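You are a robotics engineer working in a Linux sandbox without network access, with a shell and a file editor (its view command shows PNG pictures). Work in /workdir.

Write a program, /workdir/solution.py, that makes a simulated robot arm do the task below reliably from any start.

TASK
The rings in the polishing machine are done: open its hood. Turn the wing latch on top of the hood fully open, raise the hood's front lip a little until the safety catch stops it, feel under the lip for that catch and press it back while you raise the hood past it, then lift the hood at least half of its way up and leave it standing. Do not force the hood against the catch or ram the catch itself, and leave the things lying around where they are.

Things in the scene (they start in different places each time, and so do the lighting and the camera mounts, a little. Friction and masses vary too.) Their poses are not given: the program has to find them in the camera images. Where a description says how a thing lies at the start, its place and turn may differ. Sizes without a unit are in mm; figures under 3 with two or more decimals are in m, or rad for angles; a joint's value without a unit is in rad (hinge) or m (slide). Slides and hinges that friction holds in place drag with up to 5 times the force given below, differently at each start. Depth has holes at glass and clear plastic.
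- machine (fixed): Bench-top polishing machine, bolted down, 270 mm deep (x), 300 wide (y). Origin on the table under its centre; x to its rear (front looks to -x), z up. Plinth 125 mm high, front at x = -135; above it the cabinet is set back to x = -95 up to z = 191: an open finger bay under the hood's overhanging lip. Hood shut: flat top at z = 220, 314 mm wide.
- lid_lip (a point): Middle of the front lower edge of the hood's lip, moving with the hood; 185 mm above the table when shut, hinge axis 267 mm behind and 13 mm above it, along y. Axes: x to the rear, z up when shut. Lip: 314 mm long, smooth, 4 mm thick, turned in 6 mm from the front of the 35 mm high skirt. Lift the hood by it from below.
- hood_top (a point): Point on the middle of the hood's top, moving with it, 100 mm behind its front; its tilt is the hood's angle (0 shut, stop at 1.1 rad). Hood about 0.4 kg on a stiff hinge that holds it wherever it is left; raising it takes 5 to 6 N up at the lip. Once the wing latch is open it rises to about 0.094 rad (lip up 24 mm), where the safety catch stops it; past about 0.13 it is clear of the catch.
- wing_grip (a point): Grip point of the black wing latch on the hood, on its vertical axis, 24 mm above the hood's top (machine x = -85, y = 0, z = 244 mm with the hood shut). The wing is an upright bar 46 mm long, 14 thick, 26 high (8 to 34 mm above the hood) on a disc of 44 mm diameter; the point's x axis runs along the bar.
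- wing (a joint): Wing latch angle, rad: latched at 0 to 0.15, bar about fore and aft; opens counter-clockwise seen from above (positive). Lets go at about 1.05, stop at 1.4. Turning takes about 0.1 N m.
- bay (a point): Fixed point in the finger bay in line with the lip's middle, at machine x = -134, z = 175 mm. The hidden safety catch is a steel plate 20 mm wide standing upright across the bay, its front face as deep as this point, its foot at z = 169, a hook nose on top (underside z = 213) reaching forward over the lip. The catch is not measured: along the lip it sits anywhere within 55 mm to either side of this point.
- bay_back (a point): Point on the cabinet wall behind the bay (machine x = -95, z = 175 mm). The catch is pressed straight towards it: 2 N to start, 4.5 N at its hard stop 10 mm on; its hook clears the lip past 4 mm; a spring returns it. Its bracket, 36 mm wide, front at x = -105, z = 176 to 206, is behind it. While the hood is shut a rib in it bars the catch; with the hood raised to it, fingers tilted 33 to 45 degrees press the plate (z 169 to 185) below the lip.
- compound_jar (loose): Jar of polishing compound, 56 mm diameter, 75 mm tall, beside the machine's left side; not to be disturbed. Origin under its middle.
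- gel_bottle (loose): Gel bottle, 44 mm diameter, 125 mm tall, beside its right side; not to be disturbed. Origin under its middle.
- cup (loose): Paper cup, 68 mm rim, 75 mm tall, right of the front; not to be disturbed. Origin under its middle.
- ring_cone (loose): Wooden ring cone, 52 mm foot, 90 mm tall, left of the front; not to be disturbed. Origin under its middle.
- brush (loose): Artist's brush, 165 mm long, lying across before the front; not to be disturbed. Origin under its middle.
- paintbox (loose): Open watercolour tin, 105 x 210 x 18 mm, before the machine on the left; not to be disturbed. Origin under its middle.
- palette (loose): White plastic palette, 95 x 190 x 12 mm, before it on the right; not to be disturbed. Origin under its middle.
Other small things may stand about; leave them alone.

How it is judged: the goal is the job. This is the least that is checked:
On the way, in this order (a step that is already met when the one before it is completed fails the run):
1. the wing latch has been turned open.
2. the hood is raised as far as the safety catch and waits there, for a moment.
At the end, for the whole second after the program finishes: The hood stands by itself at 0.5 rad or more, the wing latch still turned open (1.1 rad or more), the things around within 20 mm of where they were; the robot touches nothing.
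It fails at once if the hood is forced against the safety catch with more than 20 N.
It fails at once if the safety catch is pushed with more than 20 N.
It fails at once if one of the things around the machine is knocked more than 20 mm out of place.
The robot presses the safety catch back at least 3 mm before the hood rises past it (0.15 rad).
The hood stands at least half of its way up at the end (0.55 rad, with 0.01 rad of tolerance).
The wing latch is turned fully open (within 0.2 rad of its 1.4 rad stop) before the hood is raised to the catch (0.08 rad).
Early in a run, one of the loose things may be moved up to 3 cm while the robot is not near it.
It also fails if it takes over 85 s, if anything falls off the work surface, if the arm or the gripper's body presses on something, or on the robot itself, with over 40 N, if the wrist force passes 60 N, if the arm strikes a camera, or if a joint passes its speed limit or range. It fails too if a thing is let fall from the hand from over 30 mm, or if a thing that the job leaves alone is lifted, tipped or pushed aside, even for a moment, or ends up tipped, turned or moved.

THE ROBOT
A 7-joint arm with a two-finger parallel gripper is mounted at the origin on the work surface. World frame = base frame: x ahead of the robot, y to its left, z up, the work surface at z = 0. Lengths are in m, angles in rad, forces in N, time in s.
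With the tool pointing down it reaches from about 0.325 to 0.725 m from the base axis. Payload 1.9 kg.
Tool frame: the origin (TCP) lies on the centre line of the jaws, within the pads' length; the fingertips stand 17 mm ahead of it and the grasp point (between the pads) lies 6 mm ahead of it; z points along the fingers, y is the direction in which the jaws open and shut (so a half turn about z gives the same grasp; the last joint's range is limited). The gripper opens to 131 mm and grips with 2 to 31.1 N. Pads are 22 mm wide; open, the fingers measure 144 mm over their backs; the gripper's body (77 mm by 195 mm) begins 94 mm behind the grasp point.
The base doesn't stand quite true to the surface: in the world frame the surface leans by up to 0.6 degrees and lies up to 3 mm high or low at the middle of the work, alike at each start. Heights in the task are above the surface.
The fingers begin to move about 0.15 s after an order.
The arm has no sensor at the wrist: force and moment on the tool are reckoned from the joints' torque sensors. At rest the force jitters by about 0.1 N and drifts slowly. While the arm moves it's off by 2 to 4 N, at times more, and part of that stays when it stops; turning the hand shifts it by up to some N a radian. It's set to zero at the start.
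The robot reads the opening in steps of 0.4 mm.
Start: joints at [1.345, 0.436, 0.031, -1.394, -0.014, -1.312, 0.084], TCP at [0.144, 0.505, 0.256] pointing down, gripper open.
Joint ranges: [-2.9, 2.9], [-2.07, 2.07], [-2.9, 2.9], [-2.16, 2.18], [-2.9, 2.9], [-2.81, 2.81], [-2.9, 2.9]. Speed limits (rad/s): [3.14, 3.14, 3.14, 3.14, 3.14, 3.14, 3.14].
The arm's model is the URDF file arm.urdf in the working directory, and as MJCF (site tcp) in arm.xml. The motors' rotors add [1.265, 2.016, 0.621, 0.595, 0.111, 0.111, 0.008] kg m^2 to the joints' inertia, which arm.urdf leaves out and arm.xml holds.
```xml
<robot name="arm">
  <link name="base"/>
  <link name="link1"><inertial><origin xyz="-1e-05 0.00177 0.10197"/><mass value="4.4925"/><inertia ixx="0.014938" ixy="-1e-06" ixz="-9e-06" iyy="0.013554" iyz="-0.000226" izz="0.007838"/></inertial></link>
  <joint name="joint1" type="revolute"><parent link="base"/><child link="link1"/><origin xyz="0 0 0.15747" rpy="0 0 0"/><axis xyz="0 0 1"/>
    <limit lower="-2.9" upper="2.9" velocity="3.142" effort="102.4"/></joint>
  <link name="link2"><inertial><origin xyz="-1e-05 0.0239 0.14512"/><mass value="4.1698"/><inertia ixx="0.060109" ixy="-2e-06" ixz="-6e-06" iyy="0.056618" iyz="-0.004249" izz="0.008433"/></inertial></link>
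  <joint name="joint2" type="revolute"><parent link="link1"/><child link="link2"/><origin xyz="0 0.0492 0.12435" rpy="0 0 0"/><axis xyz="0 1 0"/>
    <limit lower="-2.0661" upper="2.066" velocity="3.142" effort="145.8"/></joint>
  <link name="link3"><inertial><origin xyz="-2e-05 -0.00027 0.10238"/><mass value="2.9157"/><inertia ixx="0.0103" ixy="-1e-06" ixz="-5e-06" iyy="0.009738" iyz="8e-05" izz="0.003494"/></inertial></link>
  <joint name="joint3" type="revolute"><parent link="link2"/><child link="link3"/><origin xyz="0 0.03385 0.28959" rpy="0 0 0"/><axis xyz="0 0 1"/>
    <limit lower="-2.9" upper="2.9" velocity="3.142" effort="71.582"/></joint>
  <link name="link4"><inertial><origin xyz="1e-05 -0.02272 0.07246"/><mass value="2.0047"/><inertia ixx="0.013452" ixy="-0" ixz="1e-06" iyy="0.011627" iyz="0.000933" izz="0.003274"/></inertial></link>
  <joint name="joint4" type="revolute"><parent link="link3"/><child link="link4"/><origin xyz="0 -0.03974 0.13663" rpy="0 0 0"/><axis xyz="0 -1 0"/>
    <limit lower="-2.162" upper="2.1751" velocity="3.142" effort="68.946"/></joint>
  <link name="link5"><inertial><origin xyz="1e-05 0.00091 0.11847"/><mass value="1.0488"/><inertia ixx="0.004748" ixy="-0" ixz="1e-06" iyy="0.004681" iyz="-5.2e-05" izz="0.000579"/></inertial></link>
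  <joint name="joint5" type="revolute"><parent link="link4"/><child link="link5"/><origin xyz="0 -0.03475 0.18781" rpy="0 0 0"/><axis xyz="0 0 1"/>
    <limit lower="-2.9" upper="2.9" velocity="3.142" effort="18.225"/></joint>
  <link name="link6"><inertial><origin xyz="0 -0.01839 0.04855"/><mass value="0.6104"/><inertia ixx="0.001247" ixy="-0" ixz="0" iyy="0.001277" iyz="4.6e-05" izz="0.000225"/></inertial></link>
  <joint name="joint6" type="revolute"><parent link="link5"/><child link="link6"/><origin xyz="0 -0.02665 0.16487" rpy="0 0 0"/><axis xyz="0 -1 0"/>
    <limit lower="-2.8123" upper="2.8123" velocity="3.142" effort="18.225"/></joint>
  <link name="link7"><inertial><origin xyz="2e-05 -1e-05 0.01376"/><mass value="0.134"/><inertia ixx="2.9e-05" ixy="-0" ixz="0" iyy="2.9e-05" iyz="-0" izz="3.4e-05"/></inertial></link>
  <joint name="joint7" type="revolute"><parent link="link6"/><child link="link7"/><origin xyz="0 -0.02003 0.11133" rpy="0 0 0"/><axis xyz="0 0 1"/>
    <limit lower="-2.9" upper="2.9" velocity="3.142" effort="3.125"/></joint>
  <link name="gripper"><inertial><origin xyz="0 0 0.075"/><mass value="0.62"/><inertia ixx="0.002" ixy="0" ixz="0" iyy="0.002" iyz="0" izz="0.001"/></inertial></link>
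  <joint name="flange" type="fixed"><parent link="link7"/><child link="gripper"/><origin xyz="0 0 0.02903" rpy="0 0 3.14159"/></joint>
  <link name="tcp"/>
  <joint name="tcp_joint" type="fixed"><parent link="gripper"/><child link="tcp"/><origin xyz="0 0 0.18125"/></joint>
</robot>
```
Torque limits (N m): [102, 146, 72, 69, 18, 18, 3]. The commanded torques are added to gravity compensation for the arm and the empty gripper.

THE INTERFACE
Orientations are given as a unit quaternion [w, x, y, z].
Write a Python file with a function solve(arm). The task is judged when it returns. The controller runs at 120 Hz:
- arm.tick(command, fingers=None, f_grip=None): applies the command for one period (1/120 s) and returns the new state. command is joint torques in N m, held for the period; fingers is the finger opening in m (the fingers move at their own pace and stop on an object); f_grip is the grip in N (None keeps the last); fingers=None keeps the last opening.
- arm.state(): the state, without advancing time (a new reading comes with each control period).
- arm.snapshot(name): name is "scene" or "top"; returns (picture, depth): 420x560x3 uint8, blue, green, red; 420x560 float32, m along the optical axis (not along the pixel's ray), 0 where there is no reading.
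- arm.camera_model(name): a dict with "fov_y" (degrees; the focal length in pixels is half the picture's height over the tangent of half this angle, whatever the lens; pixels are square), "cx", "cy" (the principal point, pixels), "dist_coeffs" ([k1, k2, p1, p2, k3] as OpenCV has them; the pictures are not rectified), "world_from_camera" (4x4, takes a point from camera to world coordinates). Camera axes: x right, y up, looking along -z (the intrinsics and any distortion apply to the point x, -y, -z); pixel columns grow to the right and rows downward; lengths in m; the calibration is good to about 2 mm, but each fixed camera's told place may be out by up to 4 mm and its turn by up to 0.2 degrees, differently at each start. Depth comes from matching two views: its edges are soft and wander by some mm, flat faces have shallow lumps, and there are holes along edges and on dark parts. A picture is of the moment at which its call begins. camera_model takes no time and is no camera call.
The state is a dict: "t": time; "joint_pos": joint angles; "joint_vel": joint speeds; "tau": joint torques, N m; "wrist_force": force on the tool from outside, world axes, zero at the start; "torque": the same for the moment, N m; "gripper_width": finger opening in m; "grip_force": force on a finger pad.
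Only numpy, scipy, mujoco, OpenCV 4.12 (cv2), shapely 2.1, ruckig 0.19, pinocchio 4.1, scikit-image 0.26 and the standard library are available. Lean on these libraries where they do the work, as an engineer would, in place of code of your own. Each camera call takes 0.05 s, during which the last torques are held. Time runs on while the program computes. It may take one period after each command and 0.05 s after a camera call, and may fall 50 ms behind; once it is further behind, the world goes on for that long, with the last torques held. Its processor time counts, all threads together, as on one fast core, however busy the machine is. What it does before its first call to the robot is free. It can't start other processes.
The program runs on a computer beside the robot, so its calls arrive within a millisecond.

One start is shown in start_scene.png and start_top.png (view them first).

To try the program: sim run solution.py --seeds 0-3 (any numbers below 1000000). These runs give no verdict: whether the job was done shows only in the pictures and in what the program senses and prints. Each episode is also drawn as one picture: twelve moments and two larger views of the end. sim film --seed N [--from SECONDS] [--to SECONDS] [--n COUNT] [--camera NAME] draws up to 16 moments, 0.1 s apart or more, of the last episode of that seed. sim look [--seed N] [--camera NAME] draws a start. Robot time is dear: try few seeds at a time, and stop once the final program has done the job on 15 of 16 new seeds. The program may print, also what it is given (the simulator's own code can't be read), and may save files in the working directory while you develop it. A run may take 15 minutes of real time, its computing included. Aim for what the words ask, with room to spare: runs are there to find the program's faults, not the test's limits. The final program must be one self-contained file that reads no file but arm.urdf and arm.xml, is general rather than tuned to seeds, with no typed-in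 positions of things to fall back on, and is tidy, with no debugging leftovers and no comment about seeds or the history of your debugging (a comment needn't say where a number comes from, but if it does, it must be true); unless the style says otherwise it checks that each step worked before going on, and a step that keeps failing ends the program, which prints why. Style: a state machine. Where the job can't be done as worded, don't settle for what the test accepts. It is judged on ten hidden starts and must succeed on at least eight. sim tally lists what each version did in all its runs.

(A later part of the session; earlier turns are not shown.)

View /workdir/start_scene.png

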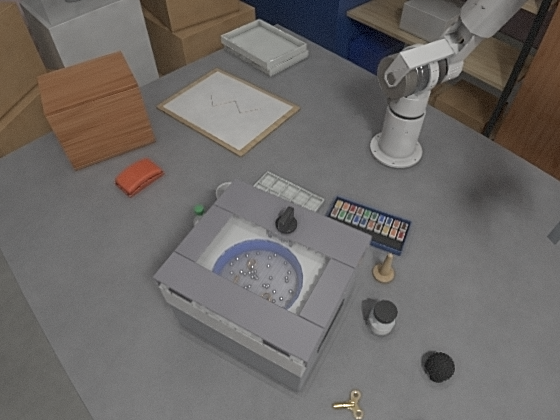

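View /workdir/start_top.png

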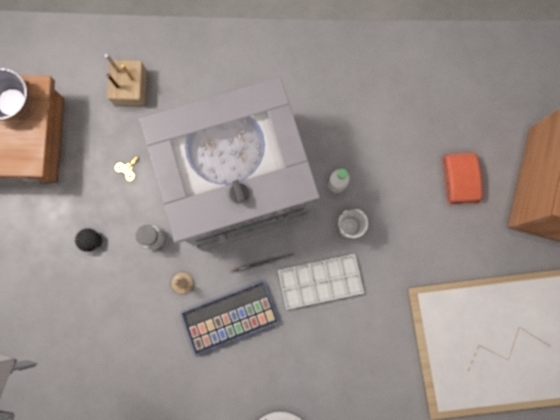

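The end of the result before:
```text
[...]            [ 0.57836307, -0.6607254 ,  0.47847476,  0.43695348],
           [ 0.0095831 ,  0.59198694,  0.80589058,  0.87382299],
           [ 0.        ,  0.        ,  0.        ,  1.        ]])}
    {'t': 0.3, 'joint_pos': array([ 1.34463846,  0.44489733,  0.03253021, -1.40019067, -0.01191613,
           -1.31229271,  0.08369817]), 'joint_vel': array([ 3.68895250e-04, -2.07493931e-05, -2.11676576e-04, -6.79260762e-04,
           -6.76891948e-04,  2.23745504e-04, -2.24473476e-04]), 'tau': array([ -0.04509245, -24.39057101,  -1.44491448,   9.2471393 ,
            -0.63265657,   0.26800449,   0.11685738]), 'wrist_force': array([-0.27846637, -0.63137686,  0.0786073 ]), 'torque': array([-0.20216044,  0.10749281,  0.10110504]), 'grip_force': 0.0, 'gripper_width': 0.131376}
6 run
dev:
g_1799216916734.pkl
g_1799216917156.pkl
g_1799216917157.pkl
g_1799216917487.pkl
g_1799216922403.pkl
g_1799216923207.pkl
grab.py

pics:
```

```bash
cd /workdir; cat > dev/viz.py <<'E'
import numpy as np, pickle, glob, cv2
def cloud(depth,m):
    h,w=depth.shape; f=h/2/np.tan(np.radians(m['fov_y'])/2)
    K=np.array([[f,0,m['cx']],[0,f,m['cy']],[0,0,1]])
    uv=np.stack(np.meshgrid(np.arange(w),np.arange(h)),-1).reshape(-1,1,2).astype(np.float32)
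    n=cv2.undistortPoints(uv,K,np.array(m['dist_coeffs'])).reshape(h,w,2)
    P=np.stack([n[...,0]*depth,-n[...,1]*depth,-depth],-1)
    T=m['world_from_camera']; return P@T[:3,:3].T+T[:3,3]
if __name__=="__main__":
  rows=[];rows2=[]
  for f in sorted(glob.glob('dev/g_*.pkl')):
    d=pickle.load(open(f,'rb'))
    rows.append(np.hstack([d['top'][0][0],d['scene'][0][0]]))
    r=[]
    for n in('top','scene'):
        z=cloud(d[n][0][1],d[n+'_m'])[...,2]
        c=cv2.applyColorMap(np.clip(z/0.27*255,0,255).astype(np.uint8),cv2.COLORMAP_TURBO); c[d[n][0][1]==0]=0
        r.append(c)
    rows2.append(np.hstack(r))
  cv2.imwrite('dev/a.png',np.vstack([np.hstack(rows[i:i+2]) for i in (0,2,4)]))
  cv2.imwrite('dev/b.png',np.vstack([np.hstack(rows2[i:i+2]) for i in (0,2,4)]))
E
python3 dev/viz.py; sim look --seed 1 --camera foo; sim look --seed 1; python3 -c "import matplotlib"
```

View /workdir/dev/a.png

View /workdir/dev/b.png

```text
picture: /workdir/pics/look_2.png
refused: cameras: scene, top
Traceback (most recent call last):
  File "<string>", line 1, in <module>
    import matplotlib
ModuleNotFoundError: No module named 'matplotlib'
```

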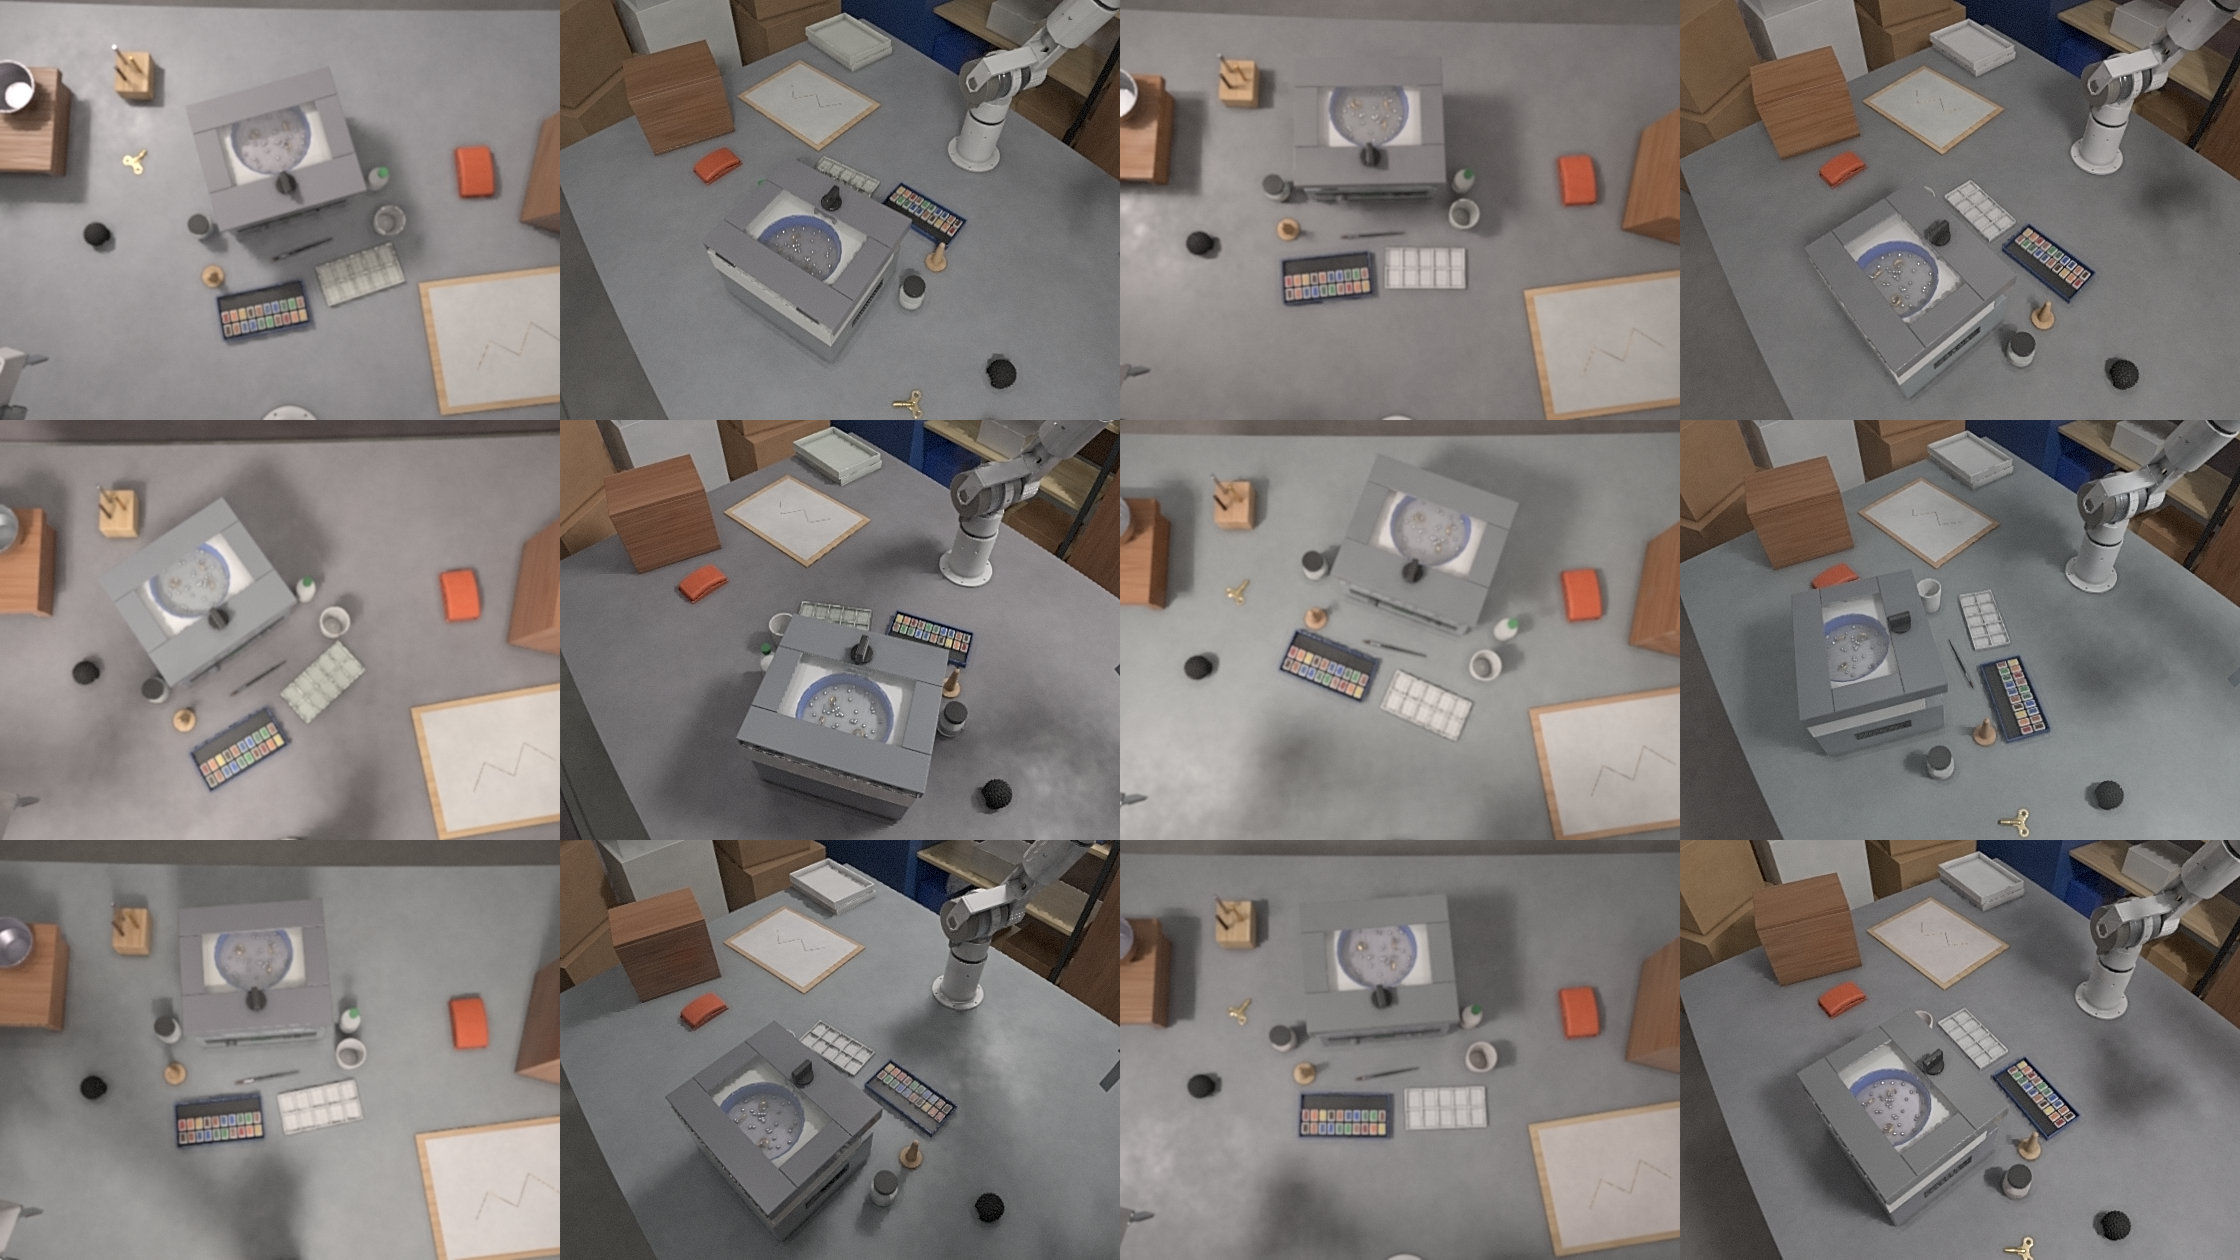

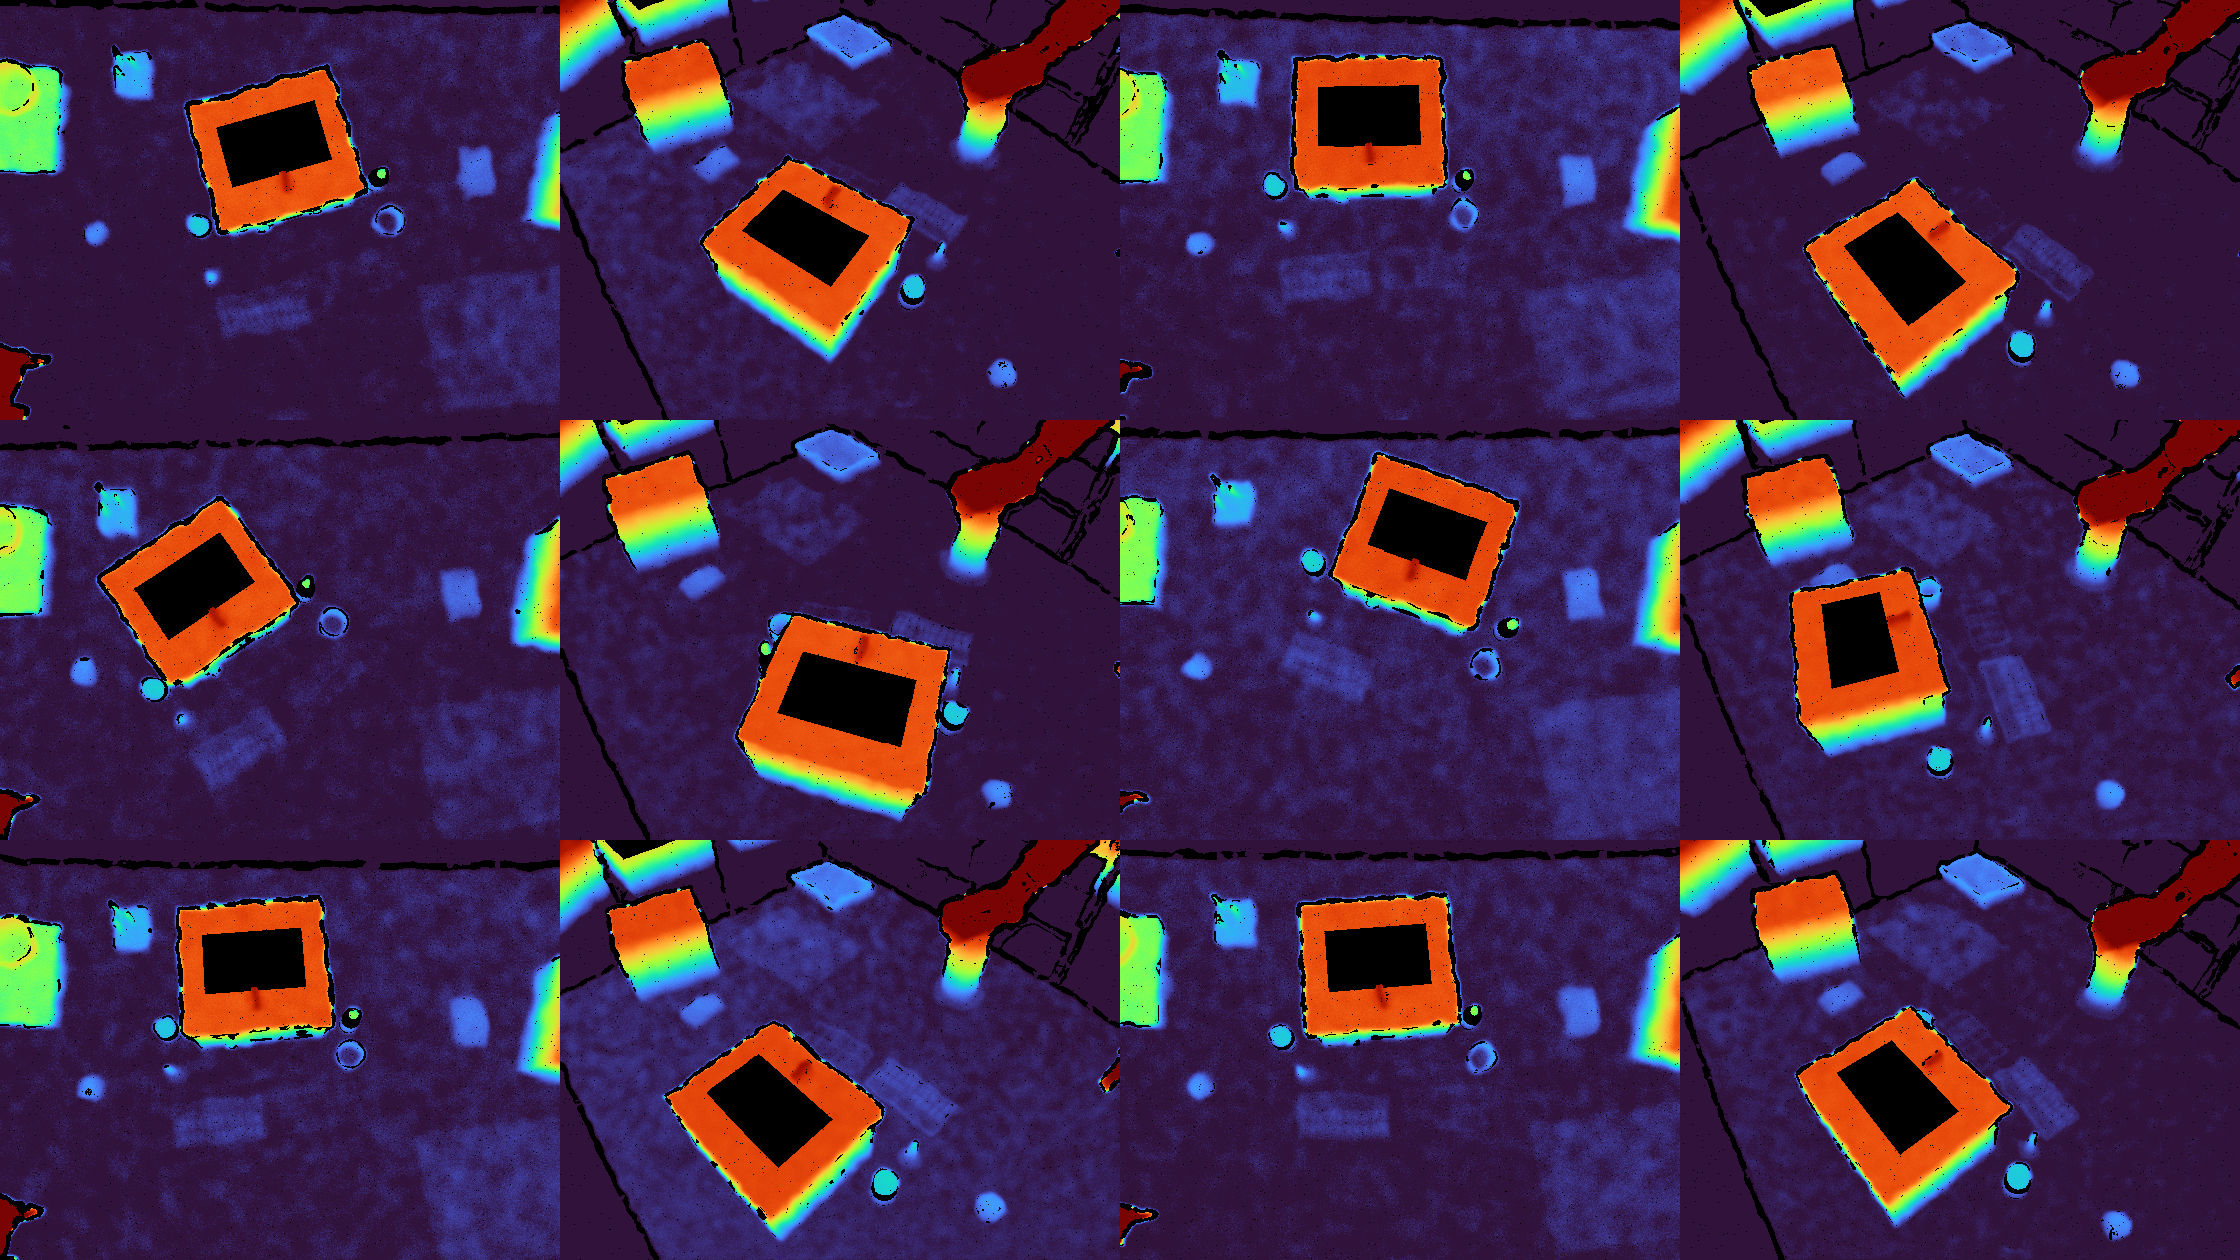

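```bash
cd /workdir; cat > dev/p1.py <<'E'
import sys; sys.path.insert(0,'dev')
from viz import *
from scipy import ndimage as ni
np.set_printoptions(precision=4,suppress=True)
def proj(P,m):
    T=m['world_from_camera']; p=(P-T[:3,3])@T[:3,:3]; x=p[...,0]/-p[...,2]; y=-p[...,1]/-p[...,2]
    f=210/np.tan(np.radians(m['fov_y'])/2); k=1+m['dist_coeffs'][0]*(x*x+y*y)
    return (f*x*k+m['cx']).astype(np.float32),(f*y*k+m['cy']).astype(np.float32)
ims=[]
for f in sorted(glob.glob('dev/g_*.pkl')):
    d=pickle.load(open(f,'rb')); r=[]
    for n in('top','scene'):
        m=d[n+'_m']; D=np.median([s[1] for s in d[n]],0); P=cloud(D,m); z=P[...,2]
        mask=(D>0)&(abs(z-.22)<.012)
        l,k=ni.label(mask); best=None
        for i in range(1,k+1):
            a=l==i
            if a.sum()<3000: continue
            hole=ni.binary_fill_holes(a)&(D==0); hl,_=ni.label(hole)
            if hl.max()==0: continue
            c=np.bincount(hl.ravel())[1:]
            if c.max()>1500: best=(a,hl==c.argmax()+1)
        a,hole=best
        pts=P[ni.binary_erosion(a,iterations=2)]; A=np.c_[pts[:,:2],np.ones(len(pts))]; co=np.linalg.lstsq(A,pts[:,2],rcond=None)[0]
        z0=np.median(pts[:,2])
        R=cloud(np.ones_like(D),m); o=m['world_from_camera'][:3,3]; Q=o+(R-o)*((z0-o[2])/(R-o)[...,2])[...,None]
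        rw=cv2.minAreaRect((Q[hole][:,:2]*1000).astype(np.float32)); ro=cv2.minAreaRect((P[a][:,:2]*1000).astype(np.float32))
        w=P[(z>z0+.02)&(z<z0+.045)&(D>0)&ni.binary_fill_holes(a)]
        print(n,'z',round(z0,4),co[:2],'win',np.round(np.hstack(rw),1),'out',np.round(np.hstack(ro),1),'wing',w.mean(0),len(w))
        ang=np.radians(rw[2]+(90 if rw[1][0]>rw[1][1] else 0)); ang=(ang+np.pi/2)%np.pi-np.pi/2
        c=np.array(rw[0])/1000; ex=np.array([np.cos(ang),np.sin(ang)]); ey=np.array([-ex[1],ex[0]])
        print('    yaw',np.degrees(ang).round(2),'wing rel',(w.mean(0)[:2]-c)@ex,(w.mean(0)[:2]-c)@ey, 'out rel',(np.array(ro[0])/1000-c)@ex,(np.array(ro[0])/1000-c)@ey,'bearing',np.degrees(np.arctan2(c[1],c[0])),np.hypot(*c))
        g=np.arange(-250,250)*.0008; X,Y=np.meshgrid(-g,-g,indexing='ij')
        W=np.dstack([c[0]+X*ex[0]+Y*ey[0],c[1]+X*ex[1]+Y*ey[1],0*X+z0])
        r.append(cv2.remap(np.mean([s[0] for s in d[n]],0).astype(np.uint8),*proj(W,m),cv2.INTER_CUBIC))
    ims.append(np.hstack(r))
cv2.imwrite('dev/a.png',np.vstack([np.hstack(ims[i:i+2]) for i in (0,2,4)]))
E
python3 dev/p1.py
```

View /workdir/dev/a.png

View /workdir/pics/look_2.png

```text
top z 0.2197 [ 0.0029 -0.0018] win [648.6  47.7 132.6 215.5  17.3] out [639.7  43.5 278.2 310.5  16.5] wing [0.5641 0.0215 0.2471] 145
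    yaw 17.28 wing rel -0.08842353637472578 4.657524024111397e-05 out rel -0.009773764533002272 -0.00142472122950314 bearing 4.209622207046767 0.6503449172588334
scene z 0.2214 [ 0.0069 -0.0047] win [647.1  49.1 130.5 215.8  17.4] out [635.4  44.1 282.9 322.8  17.1] wing [0.5628 0.0246 0.2487] 161
    yaw 17.37 wing rel -0.08782412391145766 0.001729264200232578 out rel -0.012679910736726042 -0.0013144956697415 bearing 4.340595435735053 0.6490016297995448
top z 0.2246 [ 0.0082 -0.0042] win [727.4  76.1 132.1 213.7   2.5] out [719.8  76.6 284.6 313.4   1.8] wing [0.6382 0.0733 0.2509] 142
    yaw 2.5 wing rel -0.08925376843947362 0.001113142992917694 out rel -0.007572911695948766 0.0009233979055166726 bearing 5.969186837616407 0.7313655130710325
scene z 0.2195 [0.0051 0.0015] win [721.1  77.5 130.3 215.4   2.4] out [710.3  75.4 283.4 323.    2.1] wing [0.6325 0.0761 0.2469] 154
    yaw 2.39 wing rel -0.0885712998189331 0.0023330338449081296 out rel -0.010910368223386379 -0.001661923438127822 bearing 6.134000723882877 0.7252594991669583
top z 0.2212 [0.0017 0.0027] win [621.6 192.9 132.  215.3  33.8] out [614.7 187.7 280.5 312.5  33.7] wing [0.5461 0.1443 0.2493] 183
    yaw 33.79 wing rel -0.08977567458864334 0.0016453328610290237 out rel -0.008612932700735418 -0.0003916382994745347 bearing 17.236416323226532 0.6508356984782115
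scene z 0.2205 [ 0.0046 -0.0004] win [625.1 187.9 131.  215.1  33.7] out [615.8 178.4 282.4 316.6  34. ] wing [0.552  0.14   0.2485] 180
    yaw 33.65 wing rel -0.08739862308156884 0.0006147092570429626 out rel -0.012980289029068183 -0.002719863656009117 bearing 16.7291172726537 0.6527134824520219
top z 0.2245 [ 0.0041 -0.0031] win [725.5 -52.4 215.9 132.2  69.3] out [717.4 -49.4 313.4 285.7  69.4] wing [ 0.6429 -0.0205  0.2519] 161
    yaw -20.66 wing rel -0.08856526903895277 0.0007139682340747746 out rel -0.008649621809501183 1.258761776213264e-05 bearing -4.132437117535467 0.7274188317439855
scene z 0.2231 [-0.0004 -0.0011] win [717.6 -55.2 214.7 131.1  69.4] out [710.1 -57.8 330.  278.4  69.2] wing [ 0.6344 -0.0226  0.2505] 198
    yaw -20.58 wing rel -0.08937260429557961 0.001205728144883371 out rel -0.0061692232718824035 -0.005135607305663295 bearing -4.397541676351673 0.7197511797047124
top z 0.2217 [ 0.0059 -0.0036] win [719.1  81.3 131.7 213.8   4.9] out [709.7  80.4 281.3 311.5   4.6] wing [0.6305 0.0731 0.249 ] 144
    yaw 4.92 wing rel -0.08897585043368829 -0.0005318827262776031 out rel -0.009421102743739349 -4.211437515213897e-05 bearing 6.448772256181476 0.7236463744064778
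scene z 0.2259 [ 0.0011 -0.0012] win [721.4  84.4 130.6 214.8   5.3] out [710.1  79.2 283.1 327.1   5.6] wing [0.6355 0.0779 0.2542] 203
    yaw 5.31 wing rel -0.08613662696069889 0.0014452192567780576 out rel -0.011675146936961579 -0.004131287823408999 bearing 6.675533982303048 0.7262968200090102
top z 0.2215 [ 0.0061 -0.0017] win [712.4  53.3 131.7 213.7   4.3] out [703.9  52.4 281.2 311.8   4.1] wing [0.623  0.0479 0.25  ] 151
    yaw 4.28 wing rel -0.0895836283308587 0.0012348426607893773 out rel -0.008510360173794264 -0.0002771891127205861 bearing 4.279814767056785 0.7143687970142211
scene z 0.2219 [ 0.0019 -0.0038] win [713.9  52.5 130.6 215.9   4.5] out [703.8  47.3 282.6 326.1   4.2] wing [0.6241 0.0479 0.2494] 144
    yaw 4.51 wing rel -0.08997871897848489 0.0024752367812980584 out rel -0.010497681838851606 -0.004329594119636141 bearing 4.204831305850787 0.7158738183501104
```

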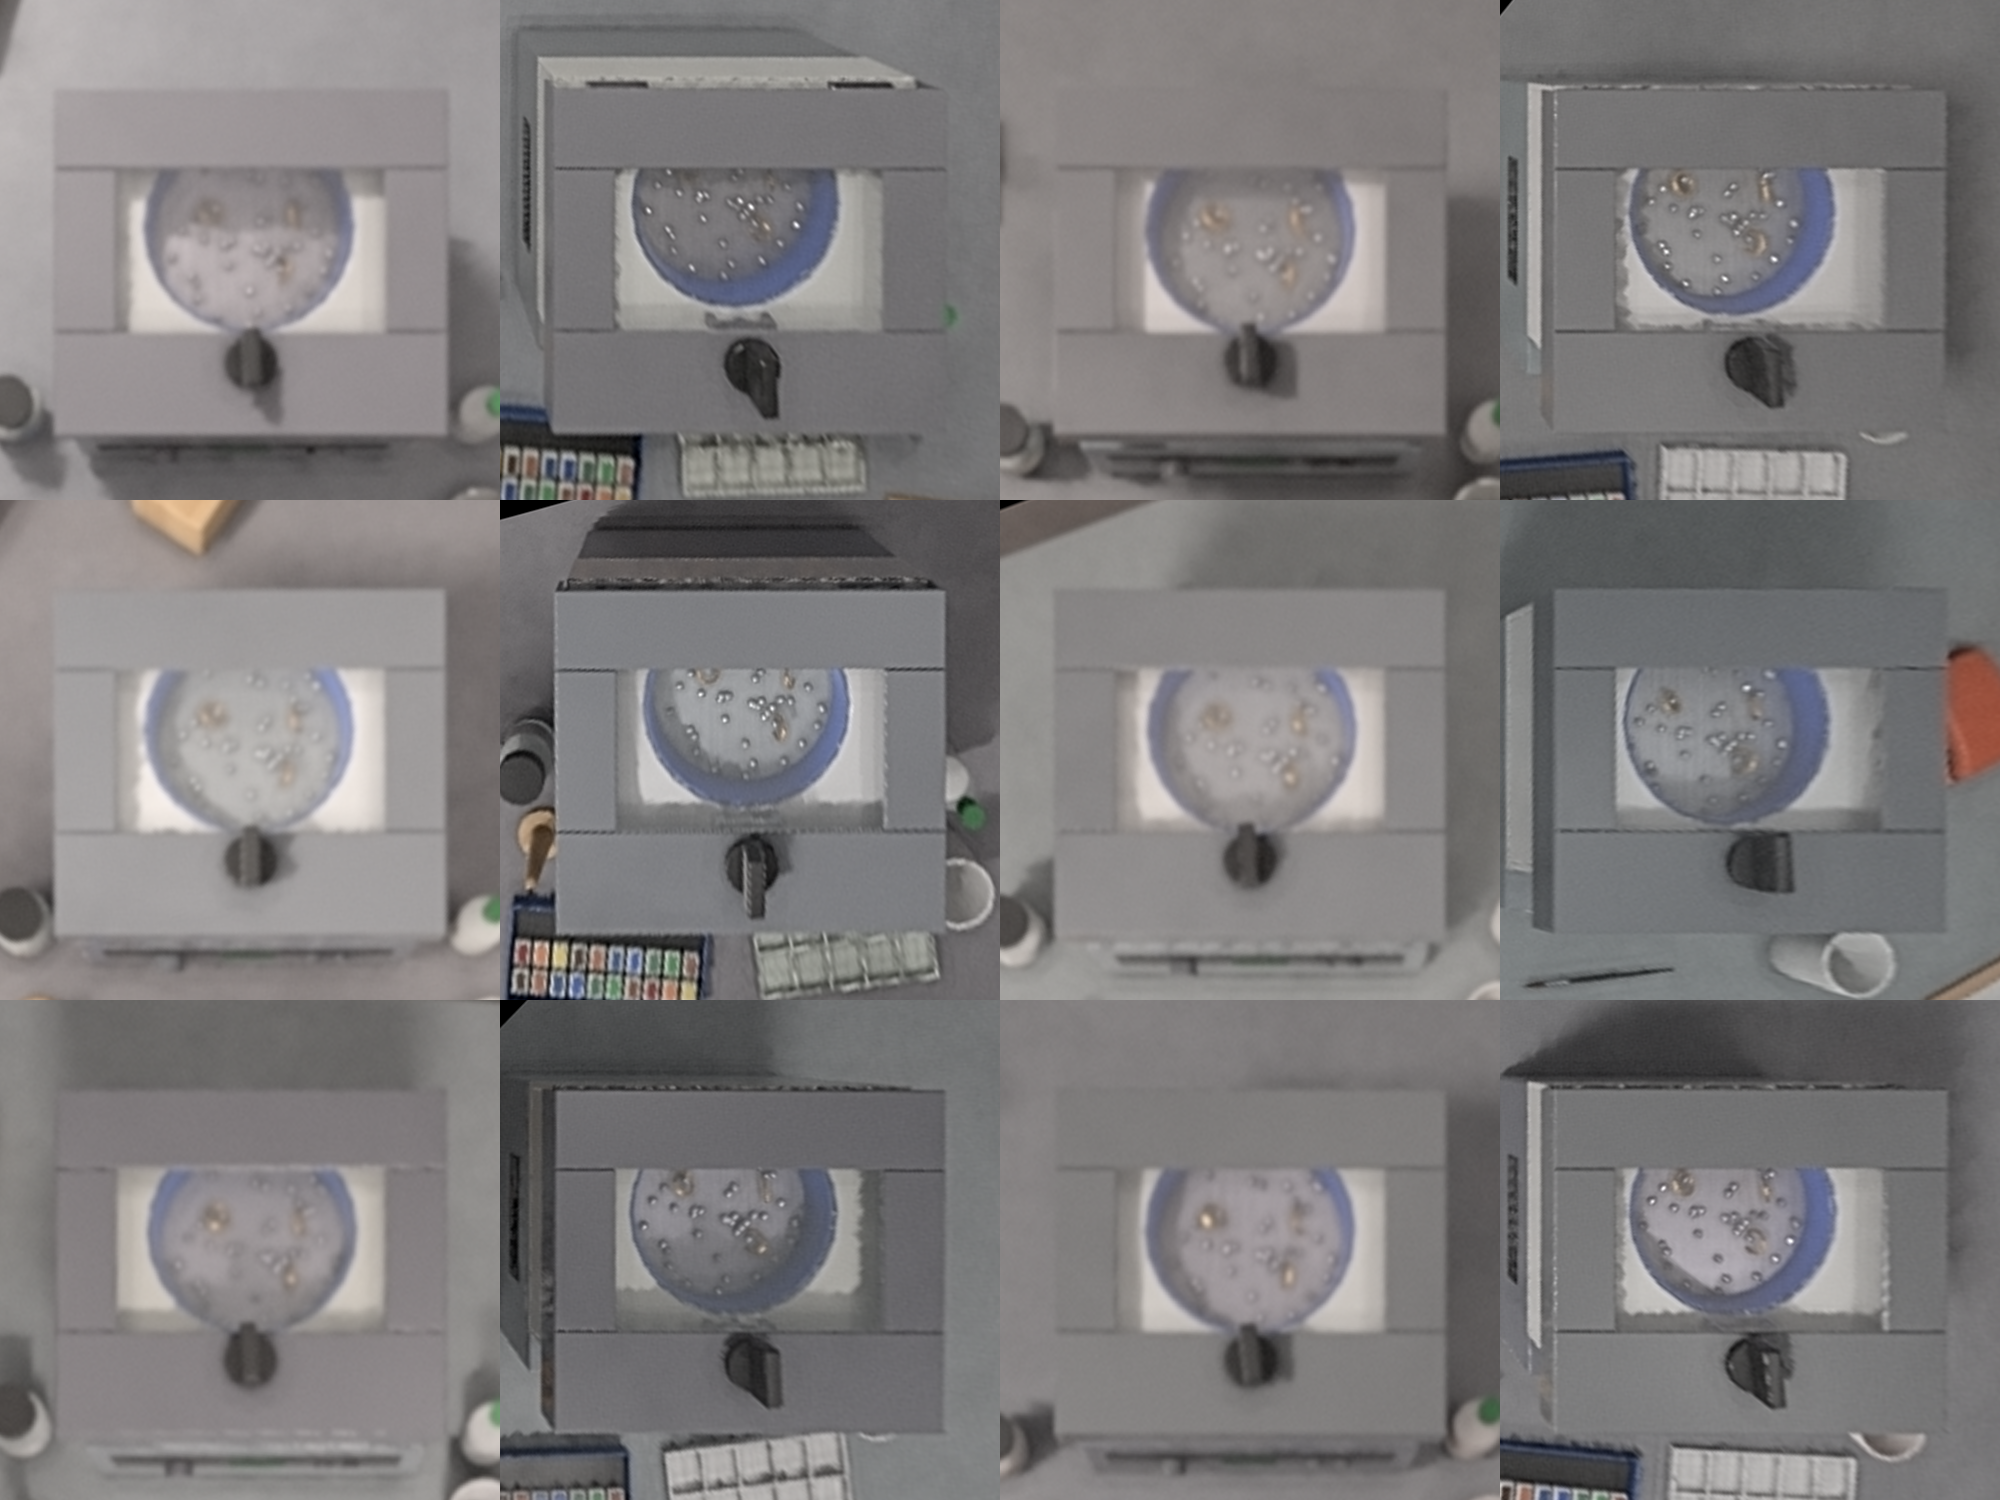

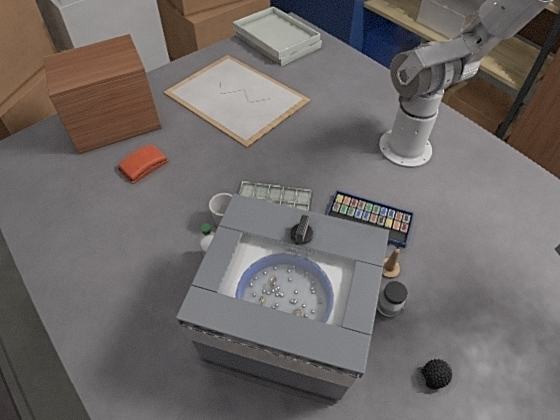

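```bash
cd /workdir; cat > dev/kin.py <<'E'
import numpy as np, mujoco
from scipy.spatial.transform import Rotation as Rot
from scipy.optimize import least_squares
np.set_printoptions(precision=3,suppress=True,linewidth=160)
m=mujoco.MjModel.from_xml_path('/workdir/arm.xml'); d=mujoco.MjData(m)
def fk(q):
    d.qpos[:]=q; mujoco.mj_kinematics(m,d); return d.site_xpos[0].copy(), d.site_xmat[0].reshape(3,3).copy()
def ik(p,R,q0,w=.002):
    def r(q):
        a,B=fk(q); return np.r_[a-p,.3*Rot.from_matrix(B@R.T).as_rotvec(),w*(q-q0)]
    s=least_squares(r,q0,bounds=(m.jnt_range[:,0]+.04,m.jnt_range[:,1]-.04)); return s.x,np.linalg.norm(s.fun[:6])
if __name__=="__main__":
  q0=np.array([1.345, 0.436, 0.031, -1.394, -0.014, -1.312, 0.084])
  print(fk(q0)); print(fk([ 1.34462564,  0.4448694 ,  0.0325159 , -1.40016215, -0.01193604,-1.31229599,  0.08370131]))
  R0=np.diag([-1.,1,-1])
  for r in (.62,.65,.68,.73):
    for yaw in(-20,0,20):
      for th in (33,36,40,45):
       out=[]
       for y in (-.06,0,.06):
        Z=Rot.from_euler('z',yaw,degrees=True).as_matrix(); R=Z@Rot.from_euler('y',-th,degrees=True).as_matrix()@R0
        tip=np.array([r,0,0])+Z@np.array([-.16,y,.17])
        q,e=ik(tip-.017*R[:,2],R,np.array([0,.1,0,-1.9,0,-.6,0]))
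        out.append((round(e*1000,1),q[2].round(2),q[3].round(2)))
       print(r,yaw,th,*[ '%5.1f %5.2f %5.2f |'%o for o in out],q)
E
python3 dev/kin.py
```

```text
(array([0.144, 0.505, 0.255]), array([[ 0.275,  0.962,  0.   ],
       [ 0.962, -0.275, -0.   ],
       [-0.   ,  0.   , -1.   ]]))
(array([0.142, 0.502, 0.248]), array([[ 0.274,  0.962, -0.005],
       [ 0.962, -0.274, -0.015],
       [-0.016, -0.001, -1.   ]]))
0.62 -20 33   0.4 -0.99 -2.12 |   0.2 -0.78 -2.12 |   0.1 -0.30 -2.12 | [ 0.818  0.317 -0.3   -2.122 -0.83  -0.481 -1.54 ]
0.62 -20 36   3.5 -1.06 -2.12 |   0.3 -0.93 -2.12 |   0.2 -0.55 -2.12 | [ 1.046  0.409 -0.545 -2.122 -0.831 -0.388 -1.477]
0.62 -20 40  15.6 -1.10 -2.12 |   0.4 -1.03 -2.12 |   0.2 -0.84 -2.12 | [ 1.302  0.599 -0.841 -2.122 -0.656 -0.227 -1.528]
0.62 -20 45  30.1 -1.13 -2.12 |   0.6 -1.11 -2.12 |   0.2 -1.01 -2.12 | [ 1.449  0.815 -1.011 -2.122 -0.231 -0.097 -1.804]
0.62 0 33  47.0 -0.47 -2.12 |  28.0 -0.61 -2.12 |  10.1 -0.76 -2.12 | [ 1.03   0.337 -0.756 -2.122  0.102 -0.248 -2.86 ]
0.62 0 36  54.0 -0.55 -2.12 |  36.7 -0.69 -2.12 |  19.8 -0.82 -2.12 | [ 1.106  0.376 -0.823 -2.122  0.144 -0.214 -2.86 ]
0.62 0 40  64.9 -0.64 -2.12 |  49.4 -0.77 -2.12 |  33.1 -0.89 -2.12 | [ 1.184  0.428 -0.889 -2.122  0.198 -0.172 -2.86 ]
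0.62 0 45  80.2 -0.72 -2.12 |  66.3 -0.85 -2.12 |  50.0 -0.95 -2.12 | [ 1.26   0.497 -0.952 -2.122  0.271 -0.121 -2.86 ]
0.62 20 33   0.0 -0.29 -1.93 |   0.1 -0.31 -2.04 |   0.1 -0.39 -2.12 | [ 0.235  0.172 -0.392 -2.122  0.796 -0.458  2.004]
0.62 20 36   0.0 -0.25 -1.96 |   0.1 -0.26 -2.08 |   0.1 -0.55 -2.12 | [ 0.323  0.217 -0.548 -2.122  1.042 -0.486  1.746]
0.62 20 40   0.0 -0.20 -2.01 |   0.0 -0.25 -2.12 |   0.2 -0.86 -2.12 | [ 0.49   0.359 -0.861 -2.122  1.422 -0.649  1.377]
0.62 20 45   0.0 -0.17 -2.07 |   0.1 -0.55 -2.12 |  10.5 -1.30 -2.12 | [ 0.581  0.782 -1.3   -2.122  1.768 -1.199  1.153]
0.65 -20 33   0.3 -0.77 -2.12 |   0.1 -0.48 -2.12 |   0.0  0.04 -2.12 | [ 0.478  0.284  0.041 -2.122 -0.959 -0.546 -1.484]
0.65 -20 36   0.3 -0.90 -2.12 |   0.2 -0.72 -2.12 |   0.1 -0.20 -2.12 | [ 0.696  0.337 -0.196 -2.122 -1.031 -0.475 -1.379]
0.65 -20 40   0.5 -1.00 -2.12 |   0.3 -0.92 -2.12 |   0.1 -0.53 -2.12 | [ 0.988  0.454 -0.527 -2.122 -1.103 -0.348 -1.229]
0.65 -20 45  14.7 -1.04 -2.12 |   0.3 -1.01 -2.12 |   0.2 -0.95 -2.12 | [ 1.316  0.759 -0.949 -2.122 -0.895 -0.069 -1.24 ]
0.65 0 33  36.5 -0.26 -2.12 |  17.2 -0.42 -2.12 |   0.3 -0.57 -2.12 | [ 0.813  0.313 -0.568 -2.122 -0.017 -0.201 -2.811]
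0.65 0 36  42.6 -0.37 -2.12 |  24.8 -0.53 -2.12 |   7.1 -0.67 -2.12 | [ 0.924  0.361 -0.673 -2.122  0.079 -0.15  -2.86 ]
0.65 0 40  52.6 -0.48 -2.12 |  36.5 -0.63 -2.12 |  19.8 -0.76 -2.12 | [ 1.023  0.414 -0.76  -2.122  0.138 -0.1   -2.86 ]
0.65 0 45  61.8 -1.33 -2.12 |  52.6 -0.72 -2.12 |  36.2 -0.84 -2.12 | [ 1.113  0.481 -0.835 -2.122  0.212 -0.041 -2.86 ]
0.65 20 33   0.0 -0.27 -1.86 |   0.1 -0.31 -1.97 |   0.1 -0.35 -2.05 | [ 0.195  0.228 -0.351 -2.054  0.796 -0.471  2.017]
0.65 20 36   0.0 -0.23 -1.90 |   0.1 -0.25 -2.01 |   0.1 -0.26 -2.10 | [ 0.081  0.197 -0.261 -2.105  0.917 -0.436  1.863]
0.65 20 40   0.0 -0.18 -1.95 |   0.0 -0.18 -2.06 |   0.1 -0.39 -2.12 | [ 0.123  0.232 -0.388 -2.122  1.215 -0.478  1.535]
0.65 20 45   0.0 -0.13 -2.01 |   0.0 -0.16 -2.12 |   0.3 -0.81 -2.12 | [ 0.367  0.42  -0.81  -2.122  1.627 -0.732  1.153]
0.68 -20 33   0.2 -0.50 -2.12 |   0.1 -0.12 -2.12 |   0.0  0.29 -2.10 | [ 0.239  0.296  0.286 -2.097 -1.02  -0.6   -1.472]
0.68 -20 36   0.2 -0.73 -2.12 |   0.1 -0.40 -2.12 |   0.0  0.16 -2.12 | [ 0.352  0.311  0.164 -2.122 -1.14  -0.562 -1.341]
0.68 -20 40   0.3 -0.88 -2.12 |   0.2 -0.78 -2.12 |   0.1 -0.14 -2.12 | [ 0.618  0.374 -0.138 -2.122 -1.273 -0.477 -1.171]
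0.68 -20 45   0.5 -0.94 -2.12 |   0.2 -0.97 -2.12 |   0.2 -0.52 -2.12 | [ 0.934  0.507 -0.519 -2.122 -1.476 -0.339 -0.879]
0.68 0 33  24.9 -0.03 -2.12 |   6.2 -0.20 -2.12 |   0.2 -0.31 -2.12 | [ 0.551  0.283 -0.311 -2.122 -0.32  -0.203 -2.57 ]
0.68 0 36  30.4 -0.18 -2.12 |  12.6 -0.35 -2.12 |   0.3 -0.50 -2.12 | [ 0.725  0.343 -0.497 -2.122 -0.141 -0.112 -2.703]
0.68 0 40  24.2 -1.32 -2.12 |  23.2 -0.49 -2.12 |   6.3 -0.62 -2.12 | [ 0.854  0.403 -0.623 -2.122  0.074 -0.033 -2.86 ]
0.68 0 45  43.5 -1.33 -2.12 |  47.6 -1.33 -2.12 |  22.0 -0.72 -2.12 | [ 0.963  0.471 -0.716 -2.122  0.15   0.035 -2.86 ]
0.68 20 33   0.0 -0.26 -1.78 |   0.1 -0.30 -1.89 |   0.1 -0.36 -1.97 | [ 0.197  0.294 -0.358 -1.975  0.809 -0.494  2.023]
0.68 20 36   0.0 -0.22 -1.83 |   0.1 -0.24 -1.94 |   0.1 -0.27 -2.03 | [ 0.095  0.261 -0.272 -2.026  0.916 -0.452  1.885]
0.68 20 40   0.0 -0.16 -1.88 |   0.0 -0.16 -1.99 |   0.1 -0.16 -2.09 | [-0.055  0.231 -0.16  -2.092  1.117 -0.423  1.637]
0.68 20 45   0.0 -0.10 -1.94 |   0.0 -0.11 -2.06 |   0.1 -0.31 -2.12 | [-0.01   0.282 -0.314 -2.122  1.475 -0.519  1.238]
0.73 -20 33   0.0  0.08 -2.12 |   0.0  0.26 -2.07 |   0.0  0.30 -1.96 | [ 0.196  0.383  0.298 -1.959 -0.991 -0.625 -1.566]
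0.73 -20 36   0.1 -0.21 -2.12 |   0.0  0.17 -2.11 |   0.0  0.23 -2.00 | [ 0.261  0.388  0.227 -1.997 -1.114 -0.587 -1.433]
0.73 -20 40   0.2 -0.74 -2.11 |   0.1 -0.09 -2.12 |   0.0  0.14 -2.05 | [ 0.338  0.4    0.141 -2.045 -1.303 -0.557 -1.231]
0.73 -20 45   0.2 -0.95 -2.12 |   0.1 -0.93 -2.04 |   0.0  0.11 -2.11 | [ 0.372  0.414  0.107 -2.109 -1.56  -0.578 -0.965]
0.73 0 33   0.1 -0.48 -2.03 |   0.2  0.23 -2.12 |   0.1  0.17 -2.12 | [ 0.082  0.265  0.168 -2.122 -0.73  -0.256 -2.245]
0.73 0 36   0.1 -0.33 -2.12 |   0.1 -0.41 -2.12 |   0.1 -0.13 -2.12 | [ 0.335  0.318 -0.132 -2.122 -0.79  -0.126 -2.161]
0.73 0 40   0.2 -0.76 -2.12 |   0.3 -0.87 -2.12 |   0.2 -0.67 -2.12 | [ 0.743  0.51  -0.672 -2.122 -1.023  0.176 -1.823]
0.73 0 45  10.4 -1.30 -2.12 |  14.0 -1.29 -2.12 |   0.4 -0.57 -2.12 | [ 0.75   0.486 -0.566 -2.122 -0.099  0.157 -2.698]
0.73 20 33   0.1 -0.24 -1.65 |   0.1 -0.29 -1.76 |   0.1 -0.35 -1.84 | [ 0.184  0.393 -0.351 -1.84   0.804 -0.532  2.061]
0.73 20 36   0.0 -0.20 -1.70 |   0.1 -0.23 -1.81 |   0.1 -0.28 -1.89 | [ 0.105  0.362 -0.278 -1.893  0.896 -0.481  1.941]
0.73 20 40   0.0 -0.13 -1.76 |   0.0 -0.15 -1.87 |   0.1 -0.16 -1.96 | [-0.028  0.325 -0.162 -1.963  1.063 -0.43   1.73 ]
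0.73 20 45   0.0 -0.05 -1.82 |   0.0 -0.06 -1.94 |   0.0 -0.05 -2.04 | [-0.191  0.306 -0.048 -2.043  1.36  -0.423  1.373]
```

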